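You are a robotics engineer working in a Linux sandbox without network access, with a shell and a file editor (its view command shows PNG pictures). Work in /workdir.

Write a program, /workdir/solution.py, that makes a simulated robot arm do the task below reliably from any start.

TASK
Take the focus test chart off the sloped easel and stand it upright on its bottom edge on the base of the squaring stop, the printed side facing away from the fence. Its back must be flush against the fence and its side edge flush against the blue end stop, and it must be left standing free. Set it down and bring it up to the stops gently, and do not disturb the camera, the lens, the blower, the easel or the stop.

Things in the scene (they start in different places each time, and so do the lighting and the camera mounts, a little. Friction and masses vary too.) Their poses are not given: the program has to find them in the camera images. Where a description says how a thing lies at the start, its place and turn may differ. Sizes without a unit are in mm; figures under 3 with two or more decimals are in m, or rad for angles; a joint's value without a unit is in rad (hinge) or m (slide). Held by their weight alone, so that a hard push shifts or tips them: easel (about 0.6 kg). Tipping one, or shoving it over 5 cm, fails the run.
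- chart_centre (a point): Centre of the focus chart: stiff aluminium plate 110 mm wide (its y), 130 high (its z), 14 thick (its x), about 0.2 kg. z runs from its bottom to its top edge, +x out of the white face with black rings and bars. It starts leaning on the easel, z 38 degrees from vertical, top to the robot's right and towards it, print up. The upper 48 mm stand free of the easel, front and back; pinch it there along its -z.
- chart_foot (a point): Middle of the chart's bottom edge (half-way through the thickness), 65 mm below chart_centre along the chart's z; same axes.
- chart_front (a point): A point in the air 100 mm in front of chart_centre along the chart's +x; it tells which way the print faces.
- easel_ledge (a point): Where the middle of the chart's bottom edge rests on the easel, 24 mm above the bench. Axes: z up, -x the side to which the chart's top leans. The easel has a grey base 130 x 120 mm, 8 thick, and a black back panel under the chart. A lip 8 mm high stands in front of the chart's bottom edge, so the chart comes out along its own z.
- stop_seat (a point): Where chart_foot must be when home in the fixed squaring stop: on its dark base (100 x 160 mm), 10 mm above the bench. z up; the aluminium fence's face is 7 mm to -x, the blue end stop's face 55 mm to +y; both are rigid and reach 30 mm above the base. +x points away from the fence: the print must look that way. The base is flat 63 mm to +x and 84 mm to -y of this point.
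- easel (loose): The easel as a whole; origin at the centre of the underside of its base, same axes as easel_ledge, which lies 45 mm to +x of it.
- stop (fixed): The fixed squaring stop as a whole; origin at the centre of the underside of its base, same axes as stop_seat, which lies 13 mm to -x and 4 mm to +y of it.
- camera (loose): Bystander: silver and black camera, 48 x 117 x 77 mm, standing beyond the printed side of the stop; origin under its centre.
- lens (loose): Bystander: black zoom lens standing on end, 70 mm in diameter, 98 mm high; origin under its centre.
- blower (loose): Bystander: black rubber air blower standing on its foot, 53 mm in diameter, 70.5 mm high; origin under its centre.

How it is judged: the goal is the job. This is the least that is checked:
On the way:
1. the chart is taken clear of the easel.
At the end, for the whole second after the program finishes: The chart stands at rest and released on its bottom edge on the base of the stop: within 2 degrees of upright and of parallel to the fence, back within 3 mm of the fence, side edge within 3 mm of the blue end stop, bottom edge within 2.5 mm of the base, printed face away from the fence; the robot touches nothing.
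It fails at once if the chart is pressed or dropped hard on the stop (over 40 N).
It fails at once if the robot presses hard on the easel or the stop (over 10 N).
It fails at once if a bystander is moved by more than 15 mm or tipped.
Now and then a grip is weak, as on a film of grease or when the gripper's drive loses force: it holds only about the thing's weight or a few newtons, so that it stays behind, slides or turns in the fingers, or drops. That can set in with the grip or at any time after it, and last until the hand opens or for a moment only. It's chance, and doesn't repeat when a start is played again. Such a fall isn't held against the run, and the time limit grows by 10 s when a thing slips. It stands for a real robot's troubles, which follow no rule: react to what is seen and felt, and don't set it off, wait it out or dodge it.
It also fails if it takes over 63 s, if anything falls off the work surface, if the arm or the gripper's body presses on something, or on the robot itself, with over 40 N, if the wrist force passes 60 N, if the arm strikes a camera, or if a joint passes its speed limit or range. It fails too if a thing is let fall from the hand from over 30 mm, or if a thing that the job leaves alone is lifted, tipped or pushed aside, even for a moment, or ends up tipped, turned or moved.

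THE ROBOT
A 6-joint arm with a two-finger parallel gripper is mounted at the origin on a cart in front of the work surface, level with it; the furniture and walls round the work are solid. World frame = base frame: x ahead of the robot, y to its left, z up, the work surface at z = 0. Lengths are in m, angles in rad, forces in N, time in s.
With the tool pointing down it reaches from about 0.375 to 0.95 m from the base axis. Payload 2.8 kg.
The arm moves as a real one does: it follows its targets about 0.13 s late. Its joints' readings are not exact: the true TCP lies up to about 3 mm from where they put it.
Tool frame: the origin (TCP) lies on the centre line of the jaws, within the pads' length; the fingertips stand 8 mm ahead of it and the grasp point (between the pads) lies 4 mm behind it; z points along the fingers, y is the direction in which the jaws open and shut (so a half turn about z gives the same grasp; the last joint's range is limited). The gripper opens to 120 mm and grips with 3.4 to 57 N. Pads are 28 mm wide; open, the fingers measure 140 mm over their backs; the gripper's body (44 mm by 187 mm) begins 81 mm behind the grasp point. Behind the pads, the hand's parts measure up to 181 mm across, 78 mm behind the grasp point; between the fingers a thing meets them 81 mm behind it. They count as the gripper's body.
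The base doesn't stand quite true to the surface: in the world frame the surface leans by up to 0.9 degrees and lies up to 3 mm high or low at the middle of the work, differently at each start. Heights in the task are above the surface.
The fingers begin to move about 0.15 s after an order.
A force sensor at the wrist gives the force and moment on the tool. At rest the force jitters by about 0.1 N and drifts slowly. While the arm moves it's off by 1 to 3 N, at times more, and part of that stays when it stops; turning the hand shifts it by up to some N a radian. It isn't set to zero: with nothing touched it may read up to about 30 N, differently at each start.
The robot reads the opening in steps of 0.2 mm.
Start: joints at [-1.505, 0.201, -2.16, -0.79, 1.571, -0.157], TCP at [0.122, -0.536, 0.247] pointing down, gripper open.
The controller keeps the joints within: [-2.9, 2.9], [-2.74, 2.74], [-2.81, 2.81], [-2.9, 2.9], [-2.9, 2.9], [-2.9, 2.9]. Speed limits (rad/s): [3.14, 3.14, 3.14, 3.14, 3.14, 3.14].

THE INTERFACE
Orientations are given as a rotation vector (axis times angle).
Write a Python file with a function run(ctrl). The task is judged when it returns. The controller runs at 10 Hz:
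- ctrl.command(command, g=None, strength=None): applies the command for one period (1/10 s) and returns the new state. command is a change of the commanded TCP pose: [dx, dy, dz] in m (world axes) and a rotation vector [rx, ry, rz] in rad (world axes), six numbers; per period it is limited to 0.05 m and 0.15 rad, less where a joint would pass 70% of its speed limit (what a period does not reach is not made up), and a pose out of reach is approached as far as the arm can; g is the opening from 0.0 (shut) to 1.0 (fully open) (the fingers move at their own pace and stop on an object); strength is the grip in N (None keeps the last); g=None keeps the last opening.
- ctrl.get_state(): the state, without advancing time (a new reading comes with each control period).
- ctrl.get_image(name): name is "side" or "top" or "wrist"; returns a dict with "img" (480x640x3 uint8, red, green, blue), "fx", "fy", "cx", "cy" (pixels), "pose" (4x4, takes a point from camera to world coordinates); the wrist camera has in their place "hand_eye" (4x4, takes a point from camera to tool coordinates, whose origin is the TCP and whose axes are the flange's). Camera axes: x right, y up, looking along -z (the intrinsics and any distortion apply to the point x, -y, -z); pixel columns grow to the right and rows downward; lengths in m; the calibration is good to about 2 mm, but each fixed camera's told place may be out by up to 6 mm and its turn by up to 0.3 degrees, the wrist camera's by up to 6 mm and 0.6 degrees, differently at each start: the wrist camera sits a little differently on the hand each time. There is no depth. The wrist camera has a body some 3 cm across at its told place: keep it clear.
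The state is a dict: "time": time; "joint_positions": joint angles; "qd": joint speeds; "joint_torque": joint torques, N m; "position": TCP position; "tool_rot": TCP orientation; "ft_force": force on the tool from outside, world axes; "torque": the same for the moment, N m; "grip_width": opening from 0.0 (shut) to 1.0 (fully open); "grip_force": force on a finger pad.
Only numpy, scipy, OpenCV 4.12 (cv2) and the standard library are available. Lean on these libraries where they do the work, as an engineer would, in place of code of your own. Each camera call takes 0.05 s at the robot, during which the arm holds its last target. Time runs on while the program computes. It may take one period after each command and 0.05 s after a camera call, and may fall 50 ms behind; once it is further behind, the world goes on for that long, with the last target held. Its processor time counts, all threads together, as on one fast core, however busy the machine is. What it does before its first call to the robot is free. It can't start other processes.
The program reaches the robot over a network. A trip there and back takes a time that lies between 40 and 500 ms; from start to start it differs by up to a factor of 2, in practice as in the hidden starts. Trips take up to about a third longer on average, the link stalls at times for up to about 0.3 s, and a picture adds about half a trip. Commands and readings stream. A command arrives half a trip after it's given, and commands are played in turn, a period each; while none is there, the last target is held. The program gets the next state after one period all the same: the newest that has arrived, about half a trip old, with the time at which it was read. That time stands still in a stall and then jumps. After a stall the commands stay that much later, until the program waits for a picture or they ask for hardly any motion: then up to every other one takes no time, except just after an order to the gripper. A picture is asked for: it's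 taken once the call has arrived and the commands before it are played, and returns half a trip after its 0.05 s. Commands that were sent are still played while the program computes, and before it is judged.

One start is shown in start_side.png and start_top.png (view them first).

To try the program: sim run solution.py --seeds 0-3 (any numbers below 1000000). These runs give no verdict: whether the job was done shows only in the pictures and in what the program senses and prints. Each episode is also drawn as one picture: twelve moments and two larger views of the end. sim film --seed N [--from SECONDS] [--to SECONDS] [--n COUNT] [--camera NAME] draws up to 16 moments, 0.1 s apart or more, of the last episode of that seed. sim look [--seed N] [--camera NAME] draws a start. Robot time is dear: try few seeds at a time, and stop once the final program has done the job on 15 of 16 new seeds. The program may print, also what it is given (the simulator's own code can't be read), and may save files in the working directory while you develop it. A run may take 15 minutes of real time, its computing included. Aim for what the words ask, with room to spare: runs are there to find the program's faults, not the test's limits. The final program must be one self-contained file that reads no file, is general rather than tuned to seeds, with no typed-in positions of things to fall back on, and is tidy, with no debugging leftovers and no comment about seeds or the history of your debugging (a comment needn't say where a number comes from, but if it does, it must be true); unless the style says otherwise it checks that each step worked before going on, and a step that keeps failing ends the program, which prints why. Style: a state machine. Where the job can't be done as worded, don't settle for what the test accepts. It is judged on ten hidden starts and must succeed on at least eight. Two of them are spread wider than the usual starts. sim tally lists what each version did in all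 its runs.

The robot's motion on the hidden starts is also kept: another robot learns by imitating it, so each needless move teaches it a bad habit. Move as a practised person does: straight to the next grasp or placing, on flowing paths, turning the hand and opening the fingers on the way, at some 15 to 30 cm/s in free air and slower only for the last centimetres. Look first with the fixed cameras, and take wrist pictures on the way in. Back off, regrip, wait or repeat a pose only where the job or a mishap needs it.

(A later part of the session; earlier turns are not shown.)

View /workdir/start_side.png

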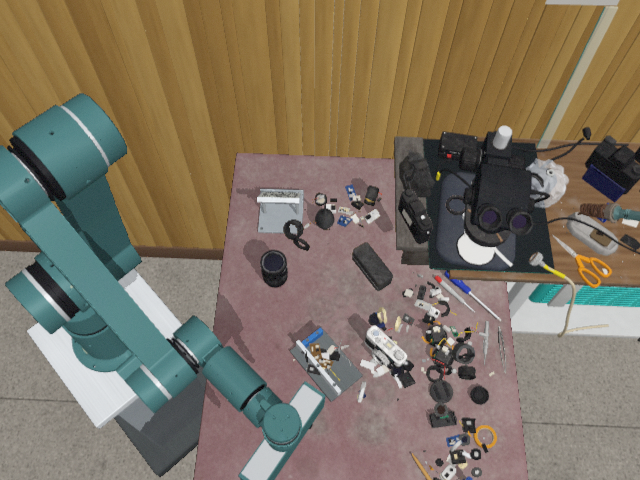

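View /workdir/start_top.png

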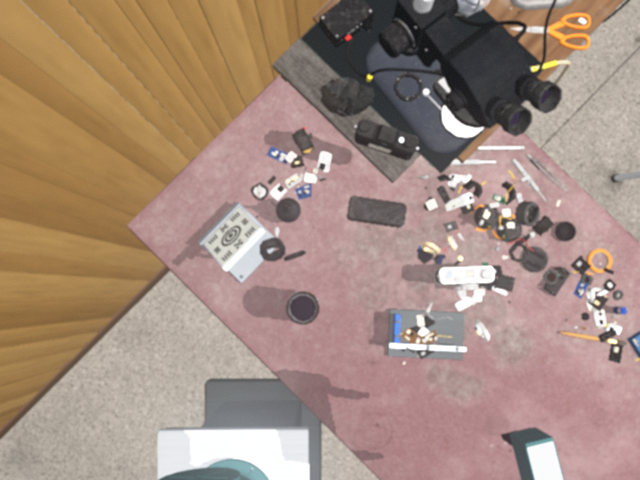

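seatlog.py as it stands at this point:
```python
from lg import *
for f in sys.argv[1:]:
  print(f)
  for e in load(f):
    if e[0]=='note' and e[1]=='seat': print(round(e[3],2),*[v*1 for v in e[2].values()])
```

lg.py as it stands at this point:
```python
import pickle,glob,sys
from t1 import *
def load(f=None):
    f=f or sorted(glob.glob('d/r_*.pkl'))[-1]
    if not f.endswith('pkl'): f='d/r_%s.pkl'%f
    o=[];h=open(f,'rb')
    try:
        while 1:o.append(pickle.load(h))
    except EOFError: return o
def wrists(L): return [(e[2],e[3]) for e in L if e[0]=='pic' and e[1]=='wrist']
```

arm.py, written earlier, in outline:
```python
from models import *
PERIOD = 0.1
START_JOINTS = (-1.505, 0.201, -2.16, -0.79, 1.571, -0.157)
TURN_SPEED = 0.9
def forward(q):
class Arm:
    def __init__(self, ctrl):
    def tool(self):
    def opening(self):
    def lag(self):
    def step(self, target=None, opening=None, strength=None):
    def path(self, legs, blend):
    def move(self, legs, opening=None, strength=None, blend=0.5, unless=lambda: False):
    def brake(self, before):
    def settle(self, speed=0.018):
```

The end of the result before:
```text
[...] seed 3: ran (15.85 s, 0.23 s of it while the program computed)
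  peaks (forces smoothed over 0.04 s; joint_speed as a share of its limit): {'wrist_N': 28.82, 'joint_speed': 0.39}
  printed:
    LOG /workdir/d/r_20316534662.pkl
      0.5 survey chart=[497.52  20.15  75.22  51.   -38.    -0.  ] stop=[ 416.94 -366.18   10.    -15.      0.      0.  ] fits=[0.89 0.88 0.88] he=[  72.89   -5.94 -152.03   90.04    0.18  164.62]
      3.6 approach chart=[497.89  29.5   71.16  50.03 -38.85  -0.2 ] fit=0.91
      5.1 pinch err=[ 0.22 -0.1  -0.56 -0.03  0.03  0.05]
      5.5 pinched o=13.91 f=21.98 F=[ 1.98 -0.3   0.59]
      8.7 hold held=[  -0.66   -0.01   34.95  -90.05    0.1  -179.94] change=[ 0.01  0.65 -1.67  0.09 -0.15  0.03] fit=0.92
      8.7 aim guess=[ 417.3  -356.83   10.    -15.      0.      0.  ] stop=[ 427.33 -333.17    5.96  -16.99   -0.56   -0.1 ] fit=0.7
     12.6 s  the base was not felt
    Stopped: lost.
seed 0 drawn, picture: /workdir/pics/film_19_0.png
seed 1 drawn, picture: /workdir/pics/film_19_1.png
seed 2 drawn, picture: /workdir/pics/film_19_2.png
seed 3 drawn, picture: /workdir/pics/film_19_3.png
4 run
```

```bash
cd /workdir; python3 seatlog.py 20316533101 20314298627 20316658059 20316534662; cat > sheet.py <<'E'
from lg import *
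rows=[]
for f in sys.argv[1:]:
    W=wrists(load(f));I=[cv2.resize(d['img'][90:430,200:440,::-1],None,fx=1.6,fy=1.6,interpolation=cv2.INTER_CUBIC) for d,s in W[1:6]]
    I+=[I[0]*0]*(5-len(I));rows.append(np.hstack(I))
im=np.vstack(rows);cv2.imwrite('z.png',im[:,:np.nonzero(im.any((0,2)))[0].max()])
E
python3 sheet.py 20316533101 20314298627 20316658059 20316534662
```

View /workdir/z.png

```text
20316533101
10.38 [-3. -3. -6.] [-3.24 -5.13 -7.74] [0. 0. 0.] [0 0 0] 13.906728847435042
10.47 [-2.4 -2.4 -5.3] [-3.   -4.63 -6.76] [-0.02 -0.02  0.11] [0 0 0] 13.906728847435042
10.57 [-1.8 -1.8 -4.6] [-2.87 -4.31 -6.5 ] [0.04 0.01 0.23] [0 0 0] 13.906728847435042
10.68 [-1.2 -1.2 -3.9] [-1.98 -3.47 -5.61] [ 0.03 -0.    0.3 ] [0 0 0] 13.906728847435042
10.78 [-0.6 -0.6 -3.2] [-1.15 -2.75 -4.75] [0.04 0.01 0.12] [0 0 0] 13.906728847435042
10.88 [ 0.   0.  -2.5] [-0.43 -2.15 -3.96] [0.02 0.01 0.13] [0 0 0] 13.906728847435042
10.97 [ 0.6  0.6 -2.5] [ 0.27 -1.55 -3.19] [ 0.03  0.03 -0.05] [0 0 0] 13.906728847435042
11.07 [ 0.79  1.2  -2.5 ] [ 0.49 -1.   -2.9 ] [ 0.95  0.23 -0.54] [1 0 0] 13.906728847435042
11.18 [ 0.79  1.8  -2.5 ] [ 0.62 -0.09 -2.81] [ 1.56  0.5  -0.43] [1 0 0] 13.906728847435042
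11.28 [ 0.79  2.4  -2.5 ] [ 0.65  0.91 -2.64] [ 1.93  0.58 -0.14] [1 0 0] 13.906728847435042
11.38 [ 0.79  3.   -2.5 ] [ 0.68  1.91 -2.4 ] [ 2.01  0.62 -0.32] [1 0 0] 13.906728847435042
11.47 [ 0.79  3.6  -2.5 ] [ 0.73  2.83 -2.2 ] [ 2.42  0.66 -0.64] [1 0 0] 13.906728847435042
11.57 [ 0.79  4.2  -2.5 ] [ 0.77  3.53 -2.07] [ 2.47  0.72 -0.09] [1 0 0] 13.906728847435042
11.68 [ 0.79  4.8  -2.5 ] [ 0.79  4.22 -1.96] [2.65 0.72 0.08] [1 0 0] 13.906728847435042
11.78 [ 0.79  4.8  -1.8 ] [ 0.84  4.93 -1.82] [2.86 0.77 0.14] [1 0 0] 13.906728847435042
11.88 [ 0.79  4.8  -1.1 ] [ 0.83  5.31 -1.78] [ 2.84  0.76 -0.57] [1 0 0] 13.906728847435042
11.97 [ 0.79  4.8  -0.4 ] [ 0.76  5.37 -1.85] [ 2.44  0.35 -0.97] [1 0 0] 13.906728847435042
12.07 [0.79 4.8  0.3 ] [ 0.65  5.28 -1.98] [ 1.52 -0.33 -0.6 ] [1 0 0] 13.906728847435042
12.18 [0.79 4.8  1.  ] [ 0.63  4.62 -1.49] [ 1.49  0.06 -0.  ] [1 0 0] 13.906728847435042
12.28 [0.79 4.8  1.7 ] [ 0.68  4.72 -0.4 ] [1.75 0.06 0.09] [1 0 0] 13.906728847435042
12.38 [0.79 4.8  2.4 ] [0.69 4.83 0.6 ] [1.91 0.05 0.11] [1 0 0] 13.906728847435042
12.47 [0.79 4.8  3.1 ] [0.72 4.88 1.49] [2.04 0.06 0.76] [1 0 0] 13.906728847435042
12.57 [0.79 4.8  3.8 ] [0.73 4.88 2.3 ] [ 2.21 -0.05  0.65] [1 0 0] 13.906728847435042
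12.68 [0.79 4.8  4.5 ] [0.76 4.78 3.03] [ 2.28 -0.06  0.41] [1 0 0] 13.906728847435042
12.78 [0.79 4.8  5.2 ] [0.75 4.71 3.73] [ 2.28 -0.02  0.42] [1 0 0] 13.906728847435042
12.88 [0.79 4.8  5.9 ] [0.76 4.67 4.45] [ 2.31 -0.01  0.64] [1 0 0] 13.906728847435042
12.97 [0.79 4.8  6.6 ] [0.74 4.61 5.14] [2.3  0.02 0.59] [1 0 0] 13.906728847435042
13.07 [0.79 4.8  7.3 ] [0.75 4.59 5.85] [ 2.26 -0.03  0.37] [1 0 0] 13.906728847435042
13.18 [0.79 4.8  6.22] [0.64 4.12 6.22] [ 0.66 -0.68  4.39] [1 0 1] 13.906728847435042
13.28 [0.26 3.86 6.29] [-1.67 -2.3  11.77]
20314298627
9.83 [-3. -3. -6.] [-4.03 -4.93 -7.79] [0. 0. 0.] [0 0 0] 13.906728847435042
9.93 [-2.4 -2.4 -5.3] [-3.45 -4.64 -6.77] [ 0.03  0.01 -0.03] [0 0 0] 13.906728847435042
10.03 [-1.8 -1.8 -4.6] [-3.17 -4.48 -6.49] [0.06 0.06 0.15] [0 0 0] 13.906728847435042
10.13 [-1.2 -1.2 -3.9] [-2.33 -3.99 -5.79] [0.13 0.11 1.43] [0 0 0] 13.906728847435042
10.23 [-0.6  -0.6  -5.69] [-2.42 -4.09 -5.69] [0.05 0.24 4.4 ] [0 0 1] 13.906728847435042
10.33 [-1.76  0.   -5.69] [-2.06 -2.96 -4.95] [0.96 0.43 3.85] [1 0 1] 13.906728847435042
10.43 [-1.76  0.6  -5.69] [-0.79 -1.49 -4.25] [0.72 0.45 4.51] [1 0 1] 13.906728847435042
10.53 [-1.76  1.2  -5.69] [-0.43 -0.57 -3.93] [-0.06  0.64  3.13] [1 0 1] 13.906728847435042
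10.63 [-1.76  1.8  -5.69] [-0.17  0.94 -3.75] [0.28 0.57 2.45] [1 0 1] 13.906728847435042
10.73 [-1.76  2.4  -5.69] [ 0.15  2.12 -3.88] [0.18 0.34 1.38] [1 0 1] 13.906728847435042
10.83 [-1.76  3.   -5.69] [-0.04  2.39 -4.45] [-0.48  0.33  1.4 ] [1 0 1] 13.906728847435042
10.93 [-1.76  3.6  -5.69] [-0.6   2.71 -5.05] [-0.43  0.35  1.62] [1 0 1] 13.906728847435042
11.03 [-1.76  4.2  -5.69] [-0.99  3.02 -5.43] [-0.44  0.36  1.82] [1 0 1] 13.906728847435042
11.13 [-1.76  4.8  -5.69] [-1.24  3.33 -5.67] [-0.55  0.53  1.92] [1 0 1] 13.906728847435042
11.23 [-1.5   3.69 -5.85] [-0.69  0.67  2.04]
20316658059
10.38 [-3. -3. -6.] [-7.59 -7.63 -6.19] [0. 0. 0.] [0 0 0] 13.906728847435042
10.47 [-7.94 -2.4  -5.3 ] [-8.24 -6.93 -5.2 ] [ 2.11  0.18 -2.4 ] [1 0 0] 13.906728847435042
10.57 [-7.94 -1.8  -4.6 ] [-8.36 -7.17 -4.78] [ 1.17  0.19 -1.31] [1 0 0] 13.906728847435042
10.68 [-7.94 -8.48 -3.77] [-8.38 -8.48 -3.77] [0.98 2.17 2.75] [1 1 1] 13.906728847435042
10.78 [-8.87 -8.07 -1.9 ] [-0.49  1.92  2.21]
20316534662
9.88 [-3. -3. -6.] [-14.02 -20.62 -19.12] [0. 0. 0.] [0 0 0] 13.906728847435042
9.97 [-14.04  -2.4   -5.3 ] [-14.34 -17.79 -16.99] [ 2.38 -1.67 -5.58] [1 0 0] 13.906728847435042
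10.07 [-14.04  -1.8   -4.6 ] [-12.18 -16.53 -14.65] [ 1.94 -0.71 -3.67] [1 0 0] 14.10259826782145
10.18 [-14.04  -1.2   -3.9 ] [-12.6  -17.27 -13.45] [ 0.54  0.8  -2.3 ] [1 0 0] 14.10259826782145
10.28 [-14.04  -0.6   -3.2 ] [-16.6  -17.72 -12.18] [-4.78  0.1  -0.12] [1 0 0] 14.690206528980678
10.38 [-14.04   0.    -2.5 ] [-17.85 -17.24 -11.35] [-5.05  0.11  0.34] [1 0 0] 15.081945369753498
10.47 [-14.04   0.6   -2.5 ] [-17.5  -16.34 -10.19] [-5.24  0.03  0.1 ] [1 0 0] 14.886075949367088
10.57 [-14.04   1.2   -2.5 ] [-17.27 -15.59  -9.42] [-5.35  0.08 -0.15] [1 0 0] 14.886075949367088
10.68 [-14.04   1.8   -2.5 ] [-17.36 -15.31  -9.37] [-5.5   0.47  0.18] [1 0 0] 14.886075949367088
10.78 [-14.04 -15.1   -2.5 ] [-17.55 -15.1   -9.46] [-5.48  0.86  0.21] [1 1 0] 15.081945369753498
10.88 [-14.04 -15.1   -1.8 ] [-17.73 -14.88  -9.53] [-5.47  1.31  0.55] [1 1 0] 15.081945369753498
10.97 [-14.04 -15.1   -1.1 ] [-18.64 -15.26  -9.13] [-5.4  -1.97 -1.4 ] [1 1 0] 15.277814790139905
11.07 [-14.04 -15.1   -0.4 ] [-17.48 -19.57  -5.85] [ -0.2   -4.24 -12.94] [1 1 0] 13.906728847435042
11.18 [-14.04 -15.1    0.3 ] [-17.55 -20.88  -4.83] [  0.37  -4.08 -12.24] [1 1 0] 13.906728847435042
11.28 [-14.04 -15.1    1.  ] [-17.58 -21.58  -4.31] [  0.29  -3.34 -10.72] [1 1 0] 13.906728847435042
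11.38 [-14.04 -15.1    1.7 ] [-17.55 -22.18  -3.81] [ 0.39 -2.47 -9.22] [1 1 0] 13.906728847435042
11.47 [-14.04 -15.1    2.4 ] [-17.64 -22.62  -3.43] [-0.4  -2.45 -5.87] [1 1 0] 13.906728847435042
11.57 [-14.04 -15.1    3.1 ] [-17.98 -22.86  -3.26] [-2.11 -3.23 -1.54] [1 1 0] 13.906728847435042
11.68 [-14.04 -15.1    3.8 ] [-18.54 -23.02  -3.12] [-2.58 -3.63  0.83] [1 1 0] 14.10259826782145
11.78 [-14.04 -15.1    4.5 ] [-18.83 -22.99  -2.67] [-2.65 -4.    1.55] [1 1 0] 14.10259826782145
11.88 [-14.04 -15.1    5.2 ] [-18.85 -22.8   -1.93] [-2.61 -4.33  1.7 ] [1 1 0] 14.10259826782145
11.97 [-14.04 -15.1    5.9 ] [-18.86 -22.64  -1.18] [-2.66 -4.63  1.48] [1 1 0] 14.10259826782145
12.07 [-14.04 -15.1    6.6 ] [-18.87 -22.5   -0.43] [-2.66 -4.8   1.66] [1 1 0] 14.10259826782145
12.18 [-14.04 -15.1    7.3 ] [-18.85 -22.39   0.33] [-2.66 -5.03  2.15] [1 1 0] 14.10259826782145
12.28 [-14.04 -15.1    8.  ] [-18.86 -22.29   1.04] [-2.66 -5.16  2.04] [1 1 0] 14.10259826782145
12.38 [-14.04 -15.1    8.7 ] [-18.86 -22.2    1.79] [-2.7  -5.3   2.03] [1 1 0] 14.10259826782145
12.47 [-14.04 -15.1    9.4 ] [-18.84 -22.14   2.53] [-2.66 -5.41  1.95] [1 1 0] 14.10259826782145
12.57 [-18.84 -22.09   3.25] [-2.66 -5.56  2.14]
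```

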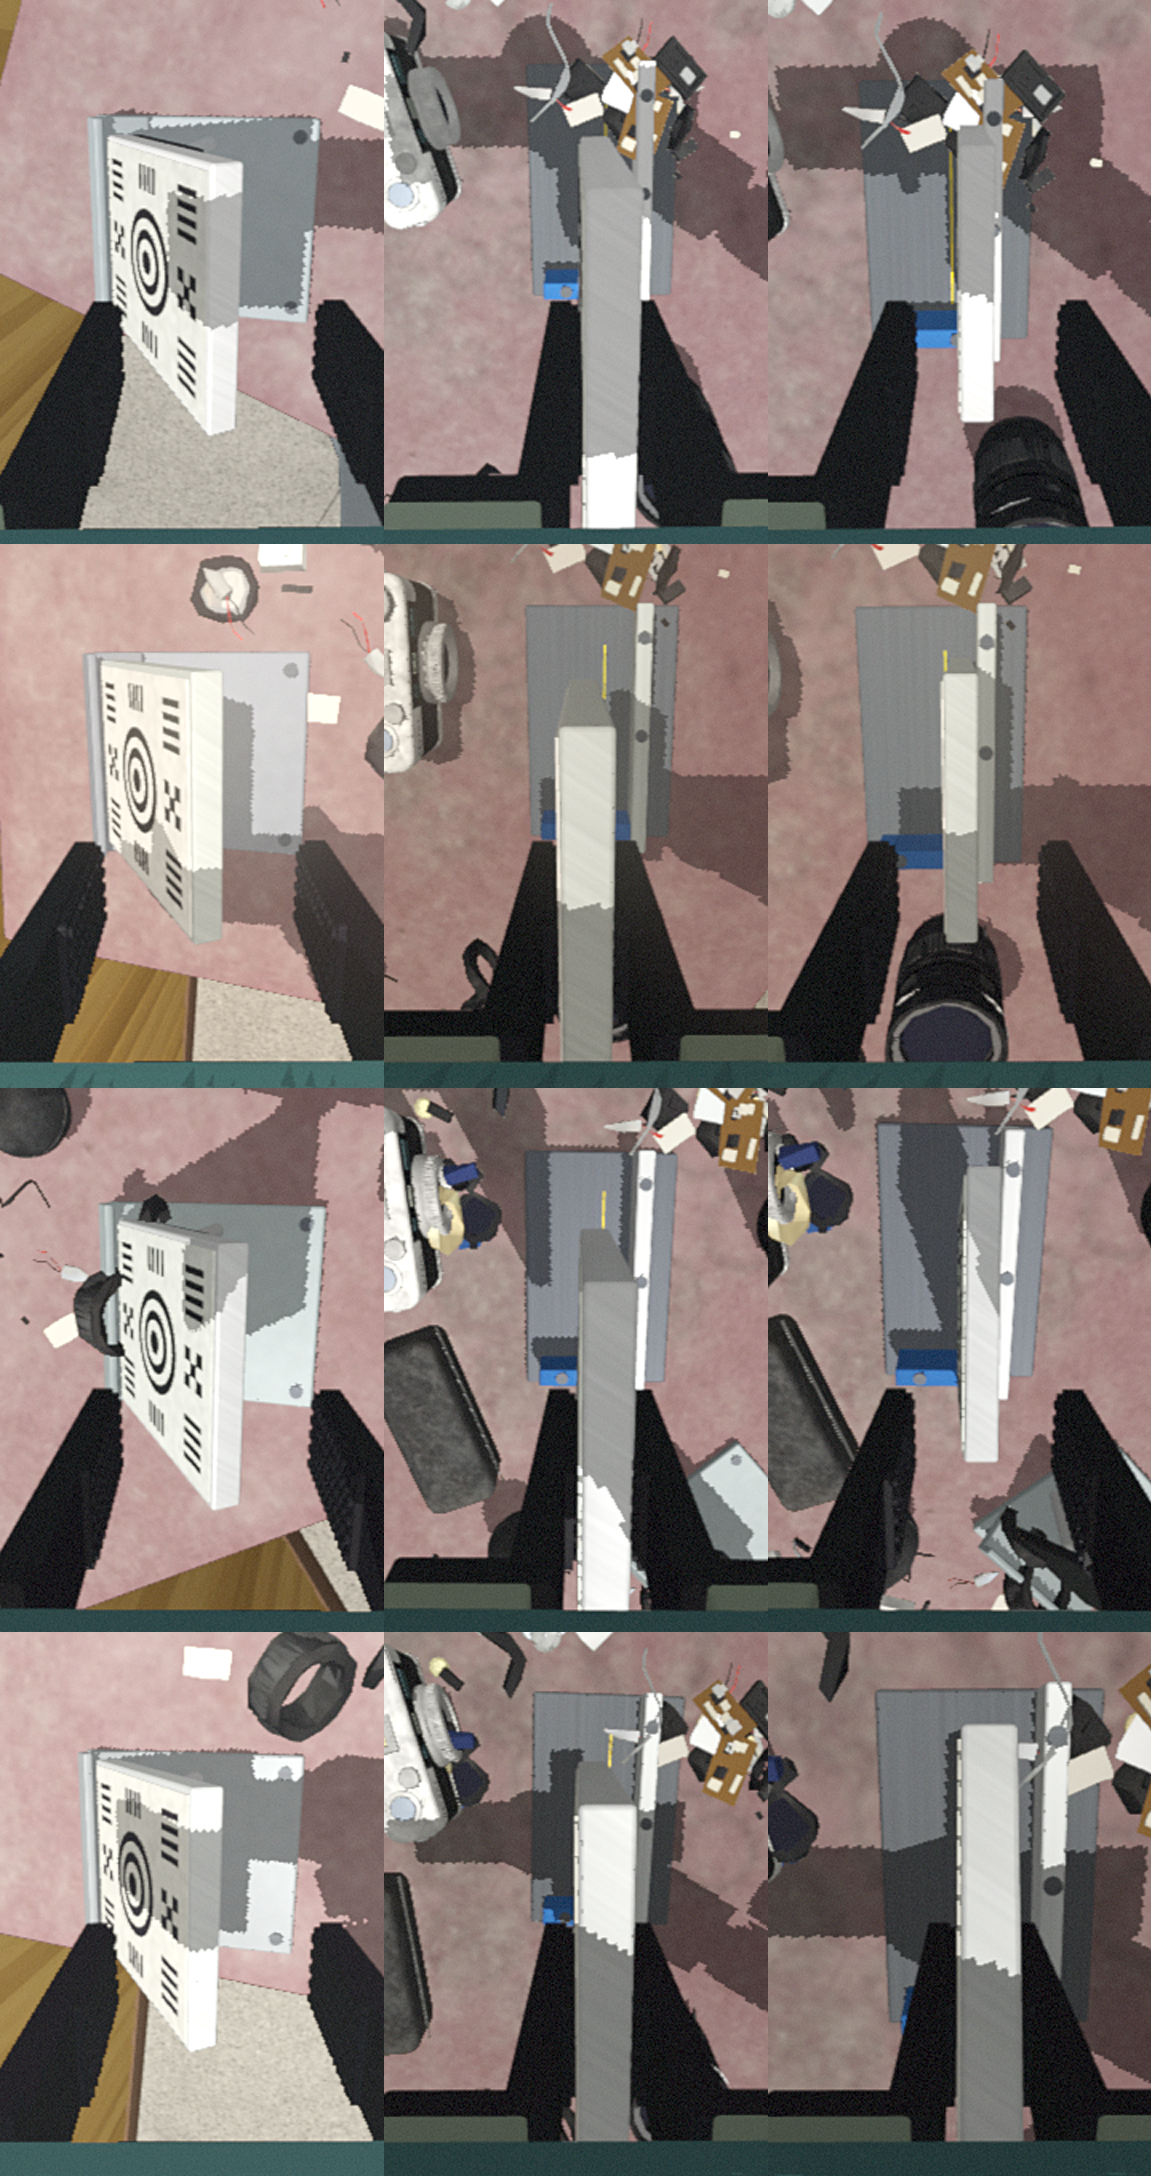

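```bash
cd /workdir; cat > tr.py <<'E'
from lg import *
from arm import forward,START_JOINTS
T=forward(START_JOINTS);t0,t1=float(sys.argv[2]),float(sys.argv[3])
for e in load(sys.argv[1]):
  if e[0]=='cmd':
    T[:3,3]+=e[1][:3];T[:3,:3]=pose(rotvec=e[1][3:])[:3,:3]@T[:3,:3];s=e[4]
    if t0<s['time']<t1: print(round(s['time'],2),(T[:3,3]*1e3).round(),((s['position']-T[:3,3])*1e3).round(1),s['joint_positions'],s['ft_force'].round(1),s['torque'],round(s['grip_width']*120,1),round(s['grip_force'],1))
  elif e[0]=='pic' and t0<e[3]['time']<t1: print('pic',e[1],e[3]['time'],e[3]['position']*1e3)
E
python3 tr.py 20316534662 5 11.3; echo; python3 tr.py 20316658059 2.5 9.5
```

View /workdir/pics/film_19_3.png

View /workdir/pics/film_19_2.png

```text
5.03 [484.  14.  97.] [-0.4 -1.3  1. ] [-0.46  0.92 -2.6  -2.14  2.23  0.3 ] [ 2.4 -0.  -0.4] [-0.39  0.32 -0.  ] 38.0 0.0
5.13 [484.  14.  97.] [-0.  -0.4  0.5] [-0.46  0.93 -2.6  -2.15  2.23  0.3 ] [ 2.6 -0.3  0.1] [-0.39  0.32 -0.  ] 38.0 0.0
5.23 [484.  14.  97.] [ 0.1 -0.1  0.5] [-0.46  0.93 -2.6  -2.15  2.23  0.3 ] [ 2.4 -0.1  0. ] [-0.4   0.31  0.01] 38.0 0.0
5.33 [484.  14.  97.] [0.1 0.  0.5] [-0.46  0.93 -2.6  -2.15  2.23  0.3 ] [2.6 0.  0.1] [-0.39  0.31  0.  ] 27.4 0.0
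5.43 [484.  14.  97.] [0.1 0.1 0.5] [-0.46  0.93 -2.6  -2.15  2.23  0.3 ] [ 2.3 -0.1  0.2] [-0.4   0.32  0.  ] 18.0 0.0
5.53 [484.  14.  97.] [0.  0.1 0.4] [-0.46  0.93 -2.6  -2.15  2.23  0.3 ] [ 2.  -0.3  0.6] [-0.45  0.36  0.07] 13.9 22.0
5.63 [484.  14.  97.] [0.1 0.1 0.4] [-0.46  0.93 -2.6  -2.15  2.23  0.3 ] [ 2.  -0.7  1.1] [-0.39  0.3   0.05] 13.9 22.0
5.73 [484.  13.  98.] [ 0.4  0.5 -0.3] [-0.46  0.93 -2.6  -2.15  2.23  0.3 ] [ 1.7 -0.6  1.5] [-0.36  0.28  0.06] 13.9 22.0
5.83 [483.  12. 100.] [ 1.4  1.6 -2.4] [-0.46  0.93 -2.6  -2.15  2.23  0.3 ] [ 2.1 -0.7  1.3] [-0.33  0.28  0.06] 13.9 22.0
5.93 [481.  10. 104.] [ 3.2  3.8 -6.3] [-0.46  0.93 -2.6  -2.15  2.23  0.3 ] [2.6 0.2 0.4] [-0.36  0.26  0.06] 13.9 22.0
6.03 [478.   6. 110.] [  5.5   6.8 -11.2] [-0.46  0.92 -2.6  -2.14  2.22  0.3 ] [ 2.7  0.6 -2.3] [-0.59  0.48 -0.03] 13.9 22.0
6.13 [474.   1. 119.] [  7.    9.5 -15.9] [-0.47  0.89 -2.62 -2.12  2.23  0.29] [ 3.2  0.8 -2.2] [-0.4   0.36 -0.01] 13.9 22.0
6.23 [470.  -5. 132.] [  7.8  10.6 -21. ] [-0.48  0.86 -2.63 -2.09  2.23  0.27] [ 2.2  0.7 -2.1] [-0.46  0.35  0.03] 13.9 22.0
6.33 [467. -10. 147.] [  6.2  10.4 -26.6] [-0.5   0.8  -2.65 -2.05  2.23  0.26] [ 2.   0.3 -3.7] [-0.68  0.55 -0.  ] 13.9 22.0
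6.43 [466. -14. 165.] [  3.3   9.4 -31.4] [-0.51  0.73 -2.67 -1.99  2.21  0.27] [ 2.4 -0.4 -3.6] [-0.7   0.6  -0.01] 13.9 22.0
6.53 [466. -19. 183.] [  1.2   8.2 -34.2] [-0.51  0.64 -2.68 -1.92  2.18  0.33] [ 1.3  1.  -2.8] [-0.53  0.59  0.06] 13.9 22.0
6.63 [466. -23. 201.] [  0.5   6.3 -34.8] [-0.51  0.54 -2.69 -1.84  2.14  0.41] [ 3.1  1.1 -2.5] [-0.58  0.56 -0.  ] 13.9 22.0
6.73 [465. -32. 216.] [ -1.3  11.7 -32. ] [-0.49  0.43 -2.69 -1.74  2.09  0.5 ] [ 3.2  0.2 -2. ] [-0.54  0.47 -0.03] 13.9 22.0
6.83 [464. -50. 224.] [ -3.   24.6 -24.6] [-0.48  0.32 -2.68 -1.63  2.04  0.59] [ 1.7  0.6 -3. ] [-0.42  0.5   0.02] 13.9 22.0
6.93 [463. -74. 226.] [ -1.7  39.2 -13.2] [-0.48  0.23 -2.66 -1.52  2.    0.65] [ 3.1 -0.4 -2.1] [-0.45  0.44 -0.02] 13.9 22.0
7.03 [ 461. -101.  226.] [-1.  50.6 -6.1] [-0.49  0.17 -2.64 -1.42  1.96  0.69] [ 3.   0.  -2.1] [-0.27  0.38  0.02] 13.9 22.0
7.13 [ 460. -128.  227.] [-1.  54.6 -4.2] [-0.53  0.14 -2.61 -1.34  1.92  0.72] [ 3.8  0.9 -4. ] [-0.24  0.38  0.02] 13.9 22.0
7.23 [ 458. -156.  227.] [-1.  55.6 -4.2] [-0.56  0.13 -2.58 -1.28  1.89  0.74] [ 3.3 -0.3 -2.8] [-0.23  0.37  0.01] 13.9 22.0
7.33 [ 456. -183.  228.] [-1.  56.  -4.5] [-0.6   0.12 -2.54 -1.22  1.86  0.76] [ 1.4 -0.5 -1.7] [-0.22  0.33  0.01] 13.9 22.0
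7.43 [ 455. -210.  228.] [-1.  56.2 -4.2] [-0.63  0.12 -2.5  -1.16  1.83  0.78] [ 2.7  0.3 -3.7] [-0.19  0.34  0.01] 13.9 22.0
7.53 [ 453. -237.  228.] [-0.  56.  -1.3] [-0.67  0.12 -2.46 -1.11  1.79  0.8 ] [ 4.4 -0.4 -2.1] [-0.13  0.21  0.01] 13.9 22.0
7.63 [ 451. -264.  229.] [ 0.  56.2 -1.1] [-0.7   0.14 -2.42 -1.07  1.76  0.83] [ 2.8  0.8 -2.7] [-0.11  0.22  0.02] 13.9 22.0
7.73 [ 450. -291.  229.] [ 0.1 56.5 -1.2] [-0.72  0.15 -2.37 -1.02  1.73  0.85] [ 2.7 -0.5 -2.1] [-0.08  0.18  0.01] 13.9 22.0
7.83 [ 448. -318.  230.] [ 0.3 56.4 -1.4] [-0.75  0.17 -2.32 -0.98  1.69  0.88] [ 2.8 -1.1 -2.3] [-0.06  0.12  0.02] 13.9 22.0
7.93 [ 447. -341.  230.] [ 0.2 52.5 -1.4] [-0.77  0.2  -2.27 -0.93  1.66  0.92] [ 1.6  0.6 -1.6] [-0.04  0.07  0.01] 13.9 22.0
8.03 [ 446. -354.  230.] [-0.4 40.5 -1.3] [-0.8   0.22 -2.22 -0.89  1.62  0.95] [ 2.2 -0.9 -2.3] [-0.06  0.04  0.02] 13.9 22.0
8.13 [ 446. -359.  230.] [-1.2 24.1 -1.1] [-0.81  0.25 -2.17 -0.86  1.6   0.97] [ 1.9 -1.8 -2.3] [-0.12  0.   -0.  ] 13.9 22.0
8.23 [ 446. -359.  230.] [-2.  11.8 -1.1] [-0.82  0.26 -2.15 -0.84  1.58  0.99] [ 1.7 -0.3 -2.4] [-0.07  0.03  0.01] 13.9 22.0
8.33 [ 446. -359.  230.] [-1.4  5.2 -0.6] [-0.83  0.27 -2.13 -0.83  1.58  1.  ] [ 2.6 -0.8 -2.4] [-0.08 -0.02  0.01] 13.9 22.0
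8.43 [ 446. -359.  230.] [-1.   3.  -0.5] [-0.83  0.27 -2.12 -0.83  1.57  1.  ] [ 2.5 -0.4 -2.3] [-0.   -0.05  0.  ] 13.9 22.0
8.53 [ 446. -359.  230.] [-0.7  2.  -0.4] [-0.83  0.28 -2.12 -0.83  1.57  1.  ] [ 2.4 -0.1 -2.7] [ 0.02 -0.04  0.01] 13.9 22.0
pic wrist 8.675 [ 445.18 -358.23  230.1 ]
8.78 [ 446. -359.  230.] [-0.3  0.5  0.5] [-0.83  0.28 -2.12 -0.83  1.57  1.  ] [ 2.2  0.4 -2.6] [ 0.01 -0.04  0.02] 13.9 22.0
8.88 [ 444. -358.  223.] [ 1.  -1.   7.2] [-0.83  0.28 -2.12 -0.83  1.57  1.  ] [ 2.2 -0.1 -2.5] [ 0.   -0.05  0.01] 13.9 22.0
8.97 [ 441. -354.  204.] [ 4.5 -4.9 24. ] [-0.83  0.28 -2.12 -0.83  1.57  1.  ] [ 2.6  0.3 -2.4] [0.09 0.   0.03] 13.9 22.0
9.07 [ 436. -349.  180.] [  9.8 -11.1  42.7] [-0.83  0.3  -2.13 -0.87  1.57  1.01] [ 3.6 -0.3  0.2] [-0.11 -0.13  0.02] 13.9 22.0
9.18 [ 433. -345.  159.] [  9.2 -10.9  44. ] [-0.83  0.33 -2.16 -0.93  1.57  1.02] [ 3.1 -0.5 -1.1] [ 0.01 -0.05  0.02] 13.9 22.0
9.28 [ 431. -342.  143.] [ 6.2 -8.8 36.2] [-0.83  0.37 -2.2  -1.01  1.57  1.03] [ 1.6 -0.5 -3.1] [ 0.04 -0.02  0.02] 13.9 22.0
9.38 [ 430. -340.  130.] [ 3.7 -7.1 28.3] [-0.83  0.42 -2.22 -1.08  1.57  1.03] [ 1.2  0.4 -2.9] [0.05 0.   0.01] 13.9 22.0
9.47 [ 429. -339.  121.] [ 2.5 -6.5 21.8] [-0.83  0.46 -2.24 -1.13  1.57  1.04] [ 2.1 -0.7 -2.4] [ 0.02 -0.01  0.02] 13.9 22.0
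9.57 [ 429. -337.  115.] [ 1.7 -7.1 15.8] [-0.83  0.49 -2.25 -1.18  1.57  1.04] [-1.2 -1.3 11.6] [-0.02  0.59  0.07] 13.9 22.0
9.68 [ 429. -337.  112.] [  4.1 -11.9  16.3] [-0.83  0.51 -2.25 -1.22  1.56  1.04] [-1.7 -5.2 18.1] [-0.65  0.93  0.1 ] 13.9 22.0
9.78 [ 428. -336.  110.] [  4.4 -14.8  14.8] [-0.83  0.52 -2.25 -1.24  1.56  1.04] [-3.4 -8.3 23.6] [-1.51  1.2   0.07] 13.9 22.0
9.88 [ 428. -336.  110.] [  4.4 -16.3  13.2] [-0.83  0.53 -2.25 -1.26  1.56  1.04] [ -4.3 -10.5  25.7] [-1.95  1.37  0.06] 13.9 22.0
9.97 [ 428. -336.  110.] [  5.5 -15.1  11.7] [-0.83  0.53 -2.25 -1.26  1.56  1.04] [ 2.5 -7.2 14.6] [-1.44 -0.18 -0.07] 13.9 10.0
10.07 [ 439. -339.  109.] [ -7.1 -10.7  10. ] [-0.83  0.54 -2.26 -1.26  1.56  1.04] [ 2.2 -7.8 14.6] [-1.65 -0.27 -0.14] 14.1 10.0
10.18 [ 439. -338.  108.] [ -6.8 -12.    9.5] [-0.83  0.54 -2.25 -1.26  1.56  1.05] [-1.1 -9.  16. ] [-1.93  0.23 -0.11] 14.1 10.0
10.28 [ 440. -337.  108.] [ -3.1 -14.    9. ] [-0.83  0.55 -2.24 -1.26  1.56  1.05] [-3.9 -7.8 18.1] [-1.31  1.6   0.14] 14.7 10.1
10.38 [ 440. -337.  107.] [ -1.9 -14.5   8.8] [-0.82  0.55 -2.24 -1.25  1.56  1.05] [-4.8 -7.4 18.6] [-1.29  1.67  0.15] 15.1 10.2
10.47 [ 440. -336.  107.] [ -2.  -14.3   7.7] [-0.82  0.55 -2.24 -1.25  1.56  1.05] [-5.3 -7.4 18.3] [-1.26  1.71  0.15] 14.9 10.2
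10.57 [ 440. -336.  107.] [ -2.  -14.2   6.9] [-0.82  0.56 -2.24 -1.25  1.56  1.05] [-5.1 -6.9 18.1] [-1.26  1.75  0.15] 14.9 10.1
10.68 [ 440. -335.  107.] [ -2.  -14.5   6.9] [-0.82  0.56 -2.24 -1.25  1.56  1.05] [-5.3 -7.4 18.4] [-1.36  1.82  0.17] 14.9 10.1
10.78 [ 441. -335.  107.] [ -1.9 -14.9   7. ] [-0.82  0.56 -2.24 -1.25  1.55  1.06] [-5.5 -7.8 18.4] [-1.46  1.85  0.16] 15.1 10.1
10.88 [ 435. -351.  106.] [3.4 2.1 7.7] [-0.82  0.56 -2.24 -1.25  1.55  1.06] [-5.3 -8.4 18.8] [-1.58  1.88  0.16] 15.1 10.1
10.97 [ 435. -351.  106.] [3.9 1.2 8. ] [-0.82  0.56 -2.23 -1.25  1.56  1.05] [-3.3 -4.1 16.8] [-0.71  1.59  0.16] 15.3 10.1
11.07 [ 435. -351.  105.] [ 1.6 -3.6  5.5] [-0.83  0.57 -2.23 -1.25  1.57  1.04] [ 1.5 -3.6  5.3] [-0.53  0.02 -0.01] 13.9 10.0
11.18 [ 435. -351.  104.] [ 1.3 -5.   5.2] [-0.84  0.57 -2.23 -1.25  1.57  1.04] [ 2.1 -3.7  6. ] [-0.62 -0.13 -0.04] 13.9 10.0
11.28 [ 435. -351.  103.] [ 1.2 -5.6  5.3] [-0.84  0.57 -2.22 -1.25  1.57  1.04] [ 1.8 -4.5  7.6] [-0.81 -0.04 -0.05] 13.9 10.0

2.54 [ 419. -138.  177.] [-27.5 -40.8  11.3] [-0.72  0.18 -2.66 -1.4   1.73  0.64] [-0.2 -2.1 -6.4] [0.   0.04 0.03] 60.1 0.0
2.64 [ 432. -120.  174.] [-25.6 -37.   10.2] [-0.66  0.23 -2.66 -1.46  1.73  0.7 ] [-0.1 -2.5 -7. ] [0.   0.02 0.04] 59.9 0.0
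2.74 [ 441. -109.  172.] [-21.5 -25.6   6.5] [-0.6   0.27 -2.66 -1.52  1.73  0.76] [ 0.  -0.6 -8. ] [0.02 0.08 0.04] 59.9 0.0
2.84 [ 443. -105.  172.] [-12.6 -12.7   4. ] [-0.55  0.3  -2.65 -1.56  1.74  0.81] [ 0.1 -1.5 -7.7] [0.03 0.03 0.05] 59.9 0.0
2.94 [ 443. -105.  172.] [-5.7 -3.5  2.4] [-0.52  0.32 -2.65 -1.58  1.74  0.83] [-0.2 -1.1 -7.3] [0.04 0.05 0.05] 59.9 0.0
3.04 [ 443. -105.  172.] [-2.1 -0.4  1.6] [-0.51  0.33 -2.64 -1.59  1.73  0.85] [ 0.1 -1.9 -6.6] [-0.01  0.06  0.03] 59.9 0.0
3.14 [ 443. -105.  172.] [-1.   0.1  1.1] [-0.51  0.34 -2.64 -1.59  1.73  0.85] [-0.2 -2.3 -6.8] [-0.01  0.08  0.04] 59.9 0.0
pic wrist 3.2917 [ 442.9  -105.09  172.07]
3.39 [ 443. -105.  171.] [-0.4  0.1  0.5] [-0.51  0.34 -2.64 -1.59  1.73  0.85] [ 0.1 -2.1 -6.6] [-0.    0.08  0.04] 59.9 0.0
3.49 [ 443. -105.  169.] [ 0.2 -0.2  2.8] [-0.51  0.34 -2.64 -1.6   1.73  0.85] [-0.3 -2.2 -7.1] [-0.02  0.11  0.05] 59.9 0.0
3.59 [ 442. -105.  163.] [ 5.1 -1.  10.3] [-0.51  0.36 -2.64 -1.63  1.74  0.85] [ 1.1 -2.2 -6.5] [-0.01  0.02  0.03] 58.0 0.0
3.69 [ 441. -105.  156.] [ 8.4 -1.  16.2] [-0.52  0.41 -2.66 -1.74  1.77  0.84] [ 0.3 -2.3 -5.9] [-0.03  0.08  0.02] 55.4 0.0
3.79 [ 440. -105.  148.] [ 8.6 -1.1 16.6] [-0.55  0.52 -2.69 -1.91  1.83  0.83] [-0.3 -1.9 -6.3] [-0.06  0.17  0.02] 53.1 0.0
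3.89 [ 440. -104.  141.] [ 7.8 -1.8 16.3] [-0.59  0.66 -2.71 -2.12  1.89  0.81] [-0.1 -1.6 -6.4] [-0.06  0.23  0.03] 50.7 0.0
3.99 [ 443. -103.  131.] [ 3.5 -3.3 17.7] [-0.62  0.82 -2.73 -2.34  1.96  0.8 ] [ 0.5 -1.4 -6.1] [-0.07  0.24  0.04] 48.2 0.0
4.09 [ 451. -101.  120.] [-6.2 -3.6 17.5] [-0.65  0.96 -2.73 -2.52  2.01  0.8 ] [-0.7 -2.3 -6.7] [-0.07  0.39  0.06] 45.8 0.0
4.19 [ 458. -100.  110.] [-11.2  -3.3  16.2] [-0.65  1.06 -2.7  -2.61  2.04  0.8 ] [-1.  -1.1 -6.4] [-0.06  0.38  0.06] 43.5 0.0
4.29 [463. -98. 104.] [-9.8 -5.1 13.1] [-0.65  1.11 -2.67 -2.65  2.04  0.82] [-0.1 -2.  -7.3] [-0.14  0.38  0.01] 41.1 0.0
4.39 [466. -98. 101.] [-5.6 -3.6  9.1] [-0.64  1.14 -2.64 -2.65  2.04  0.83] [-0.6 -2.4 -7.1] [-0.13  0.37  0.02] 38.6 0.0
4.49 [467. -98. 100.] [-2.  -1.6  5.9] [-0.63  1.15 -2.62 -2.65  2.04  0.84] [-0.4 -1.2 -6.5] [-0.1   0.36  0.03] 38.0 0.0
4.59 [467. -98.  99.] [ 0.1 -0.9  3.5] [-0.62  1.15 -2.62 -2.65  2.04  0.85] [-0.2 -1.8 -6.7] [-0.1   0.38  0.03] 38.0 0.0
4.69 [467. -98.  99.] [ 0.8 -0.6  2.6] [-0.62  1.16 -2.61 -2.65  2.04  0.85] [ 0.  -2.  -6.3] [-0.1   0.36  0.03] 38.0 0.0
4.79 [467. -98.  99.] [ 0.9 -0.6  2.3] [-0.62  1.16 -2.61 -2.65  2.04  0.85] [-0.1 -1.8 -6.5] [-0.09  0.38  0.04] 38.0 0.0
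4.89 [467. -98.  99.] [ 0.9 -0.6  2.2] [-0.62  1.16 -2.61 -2.65  2.04  0.85] [-0.1 -2.2 -6.7] [-0.1   0.36  0.04] 26.6 0.0
4.99 [467. -98.  99.] [ 0.9 -0.6  2.1] [-0.62  1.16 -2.61 -2.65  2.04  0.85] [-0.2 -1.9 -6.6] [-0.1   0.36  0.04] 23.5 0.0
5.09 [467. -98.  99.] [ 0.8 -0.5  2.1] [-0.62  1.16 -2.61 -2.65  2.04  0.85] [-0.  -1.8 -6.5] [-0.09  0.37  0.03] 23.1 0.0
5.19 [467. -98.  99.] [ 0.8 -0.5  2. ] [-0.62  1.16 -2.61 -2.65  2.04  0.85] [ 0.1 -1.9 -6.7] [-0.11  0.36  0.05] 22.9 0.0
5.29 [467. -98.  99.] [ 0.8 -0.5  2. ] [-0.62  1.16 -2.61 -2.65  2.04  0.85] [-0.1 -1.8 -6.5] [-0.11  0.37  0.04] 22.9 0.0
5.39 [467. -98.  99.] [ 0.8 -0.4  2. ] [-0.62  1.16 -2.61 -2.65  2.04  0.85] [-0.1 -2.1 -6.7] [-0.09  0.36  0.05] 22.9 0.0
5.49 [467. -98.  99.] [ 0.8 -0.4  2. ] [-0.62  1.16 -2.61 -2.65  2.04  0.85] [ 0.1 -1.8 -6.6] [-0.09  0.37  0.04] 22.9 0.0
5.59 [467. -98.  99.] [ 0.8 -0.4  2. ] [-0.62  1.16 -2.61 -2.65  2.04  0.85] [-0.1 -1.9 -6.7] [-0.1   0.37  0.04] 22.9 0.0
5.69 [467. -98.  99.] [ 0.8 -0.4  2. ] [-0.62  1.16 -2.61 -2.65  2.04  0.85] [-0.1 -1.7 -6.5] [-0.1   0.37  0.04] 22.9 0.0
5.79 [467. -98.  99.] [ 0.8 -0.4  2. ] [-0.62  1.16 -2.61 -2.65  2.04  0.85] [-0.1 -1.9 -6.8] [-0.11  0.36  0.03] 22.9 0.0
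5.89 [467. -98.  99.] [ 0.7 -0.5  1.9] [-0.62  1.16 -2.61 -2.65  2.04  0.85] [-1.2 -2.  -6.4] [-0.1   0.52  0.06] 17.2 0.4
5.99 [467. -98.  99.] [ 0.8 -0.4  2. ] [-0.62  1.16 -2.61 -2.65  2.04  0.85] [ 0.1 -2.  -6.6] [-0.17  0.17  0.02] 13.9 21.9
6.09 [467. -98.  99.] [ 0.9 -0.4  2. ] [-0.62  1.16 -2.61 -2.65  2.04  0.85] [-0.2 -1.7 -6.5] [-0.15  0.19  0.05] 13.9 21.9
6.19 [467. -98. 100.] [ 1.3 -0.3  1.3] [-0.62  1.16 -2.61 -2.65  2.04  0.85] [-0.3 -1.6 -6.1] [-0.12  0.24  0.07] 13.9 21.9
6.29 [465. -98. 102.] [ 2.6  0.1 -0.8] [-0.62  1.16 -2.61 -2.65  2.04  0.85] [-0.3 -1.6 -6.1] [-0.11  0.24  0.07] 13.9 21.9
6.39 [463. -99. 106.] [ 4.9  0.8 -4.7] [-0.62  1.16 -2.61 -2.65  2.04  0.85] [-1.9 -0.6 -4. ] [0.15 0.12 0.29] 13.9 21.9
6.49 [ 459. -100.  112.] [ 7.3  1.3 -9.4] [-0.62  1.14 -2.62 -2.63  2.03  0.85] [ 1.2 -1.8 -8.2] [-0.07  0.23  0.02] 13.9 21.9
6.59 [ 453. -102.  121.] [ 10.2   3.7 -13.2] [-0.62  1.11 -2.64 -2.62  2.03  0.84] [ 0.2 -1.5 -9. ] [-0.11  0.55  0.06] 13.9 21.9
6.69 [ 447. -104.  134.] [ 11.8   4.7 -18.1] [-0.63  1.08 -2.66 -2.6   2.03  0.83] [ 0.1 -1.8 -9.5] [-0.14  0.57  0.04] 13.9 21.9
6.79 [ 443. -107.  151.] [  9.5   5.3 -25.9] [-0.64  1.04 -2.69 -2.58  2.02  0.82] [ 0.6 -1.3 -8.9] [-0.16  0.56  0.04] 13.9 21.9
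6.89 [ 442. -110.  172.] [  4.6   6.  -35. ] [-0.64  0.96 -2.72 -2.51  2.01  0.83] [-0.1 -2.4 -8. ] [-0.2   0.62  0.01] 13.9 21.9
6.99 [ 443. -114.  195.] [  0.3   4.7 -41. ] [-0.64  0.82 -2.74 -2.37  1.97  0.87] [-0.7 -4.  -9.4] [-0.27  0.64 -0.05] 13.9 21.9
7.09 [ 444. -122.  214.] [ -1.5   9.5 -38.8] [-0.63  0.64 -2.75 -2.18  1.93  0.92] [ 1.  -2.7 -8.1] [-0.18  0.34 -0.03] 13.9 21.9
7.19 [ 447. -139.  224.] [ -6.9  23.9 -32.9] [-0.61  0.47 -2.74 -1.97  1.89  0.98] [ 0.3 -1.1 -9.1] [-0.    0.46  0.08] 13.9 21.9
7.29 [ 451. -163.  227.] [ -9.4  38.1 -21.9] [-0.61  0.33 -2.7  -1.76  1.84  1.03] [-0.5 -1.9 -7.9] [-0.    0.37  0.06] 13.9 21.9
7.39 [ 456. -190.  228.] [-10.   49.6 -13.4] [-0.61  0.24 -2.64 -1.58  1.81  1.07] [-0.5 -0.3 -8.2] [0.11 0.22 0.08] 13.9 21.9
7.49 [ 460. -216.  229.] [-10.9  53.7 -11.2] [-0.63  0.2  -2.58 -1.43  1.77  1.1 ] [ 0.6 -1.2 -8.2] [0.02 0.22 0.07] 13.9 21.9
7.59 [ 465. -243.  229.] [-11.4  55.  -11.5] [-0.65  0.19 -2.51 -1.3   1.74  1.13] [ 0.5 -2.  -7.6] [-0.03  0.19  0.04] 13.9 21.9
7.69 [ 470. -270.  230.] [-11.7  55.3 -10.1] [-0.67  0.19 -2.43 -1.19  1.7   1.16] [-1.1 -1.8 -9.5] [-0.02  0.21  0.04] 13.9 21.9
7.79 [ 474. -296.  230.] [-10.7  54.7  -7.9] [-0.69  0.21 -2.35 -1.08  1.67  1.19] [-0.9 -1.5 -8.6] [-0.08  0.07  0.03] 13.9 21.9
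7.89 [ 478. -319.  231.] [-10.2  51.1  -8.2] [-0.71  0.23 -2.27 -0.98  1.64  1.23] [-0.9 -3.1 -8.5] [-0.04 -0.    0.04] 13.9 21.9
7.99 [ 480. -332.  231.] [-7.9 39.6 -7.8] [-0.73  0.26 -2.18 -0.88  1.61  1.26] [-1.  -1.3 -8.3] [-0.09 -0.07  0.02] 13.9 21.9
8.09 [ 481. -336.  231.] [-5.2 24.  -7.3] [-0.74  0.28 -2.12 -0.81  1.59  1.29] [-0.3 -2.3 -7.3] [-0.14 -0.1   0.03] 13.9 21.9
8.19 [ 481. -337.  231.] [-3.5 13.  -7.2] [-0.75  0.3  -2.08 -0.77  1.57  1.31] [ 0.5 -2.9 -8.6] [-0.16 -0.13  0.02] 13.9 21.9
8.28 [ 481. -337.  231.] [-2.4  8.4 -7.3] [-0.75  0.31 -2.06 -0.75  1.57  1.31] [-0.4 -2.  -8.9] [-0.09 -0.14  0.03] 13.9 21.9
8.39 [ 481. -337.  231.] [-0.8  5.1 -6.4] [-0.75  0.31 -2.05 -0.75  1.57  1.32] [ 0.3 -1.9 -8.9] [-0.08 -0.15  0.03] 13.9 21.9
8.49 [ 481. -337.  231.] [-0.1  3.5 -6.2] [-0.75  0.32 -2.05 -0.75  1.57  1.32] [ 0.3 -2.2 -9. ] [-0.07 -0.13  0.03] 13.9 21.9
8.59 [ 481. -337.  231.] [ 0.4  2.5 -6. ] [-0.75  0.32 -2.04 -0.75  1.57  1.32] [ 0.  -2.  -9.2] [-0.07 -0.14  0.02] 13.9 21.9
8.69 [ 481. -337.  231.] [ 0.7  1.9 -5.9] [-0.75  0.32 -2.04 -0.75  1.57  1.32] [-0.4 -2.2 -8.9] [-0.06 -0.16  0.02] 13.9 21.9
8.79 [ 481. -337.  231.] [ 0.9  1.5 -5.8] [-0.75  0.32 -2.04 -0.75  1.57  1.32] [-0.1 -2.  -8.6] [-0.07 -0.13  0.03] 13.9 21.9
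8.89 [ 481. -337.  231.] [ 1.   1.3 -5.7] [-0.75  0.32 -2.04 -0.75  1.57  1.32] [-0.2 -1.8 -8.7] [-0.07 -0.14  0.04] 13.9 21.9
pic wrist 9.0333 [ 482.12 -335.58  225.57]
9.38 [ 481. -337.  230.] [ 1.5  1.  -4.8] [-0.75  0.32 -2.04 -0.75  1.57  1.32] [-0.1 -2.  -9. ] [-0.06 -0.13  0.03] 13.9 21.9
9.47 [ 478. -337.  223.] [4.2 1.5 2.8] [-0.75  0.32 -2.04 -0.75  1.57  1.32] [ 0.1 -1.9 -8.7] [-0.05 -0.14  0.02] 13.9 21.9
```

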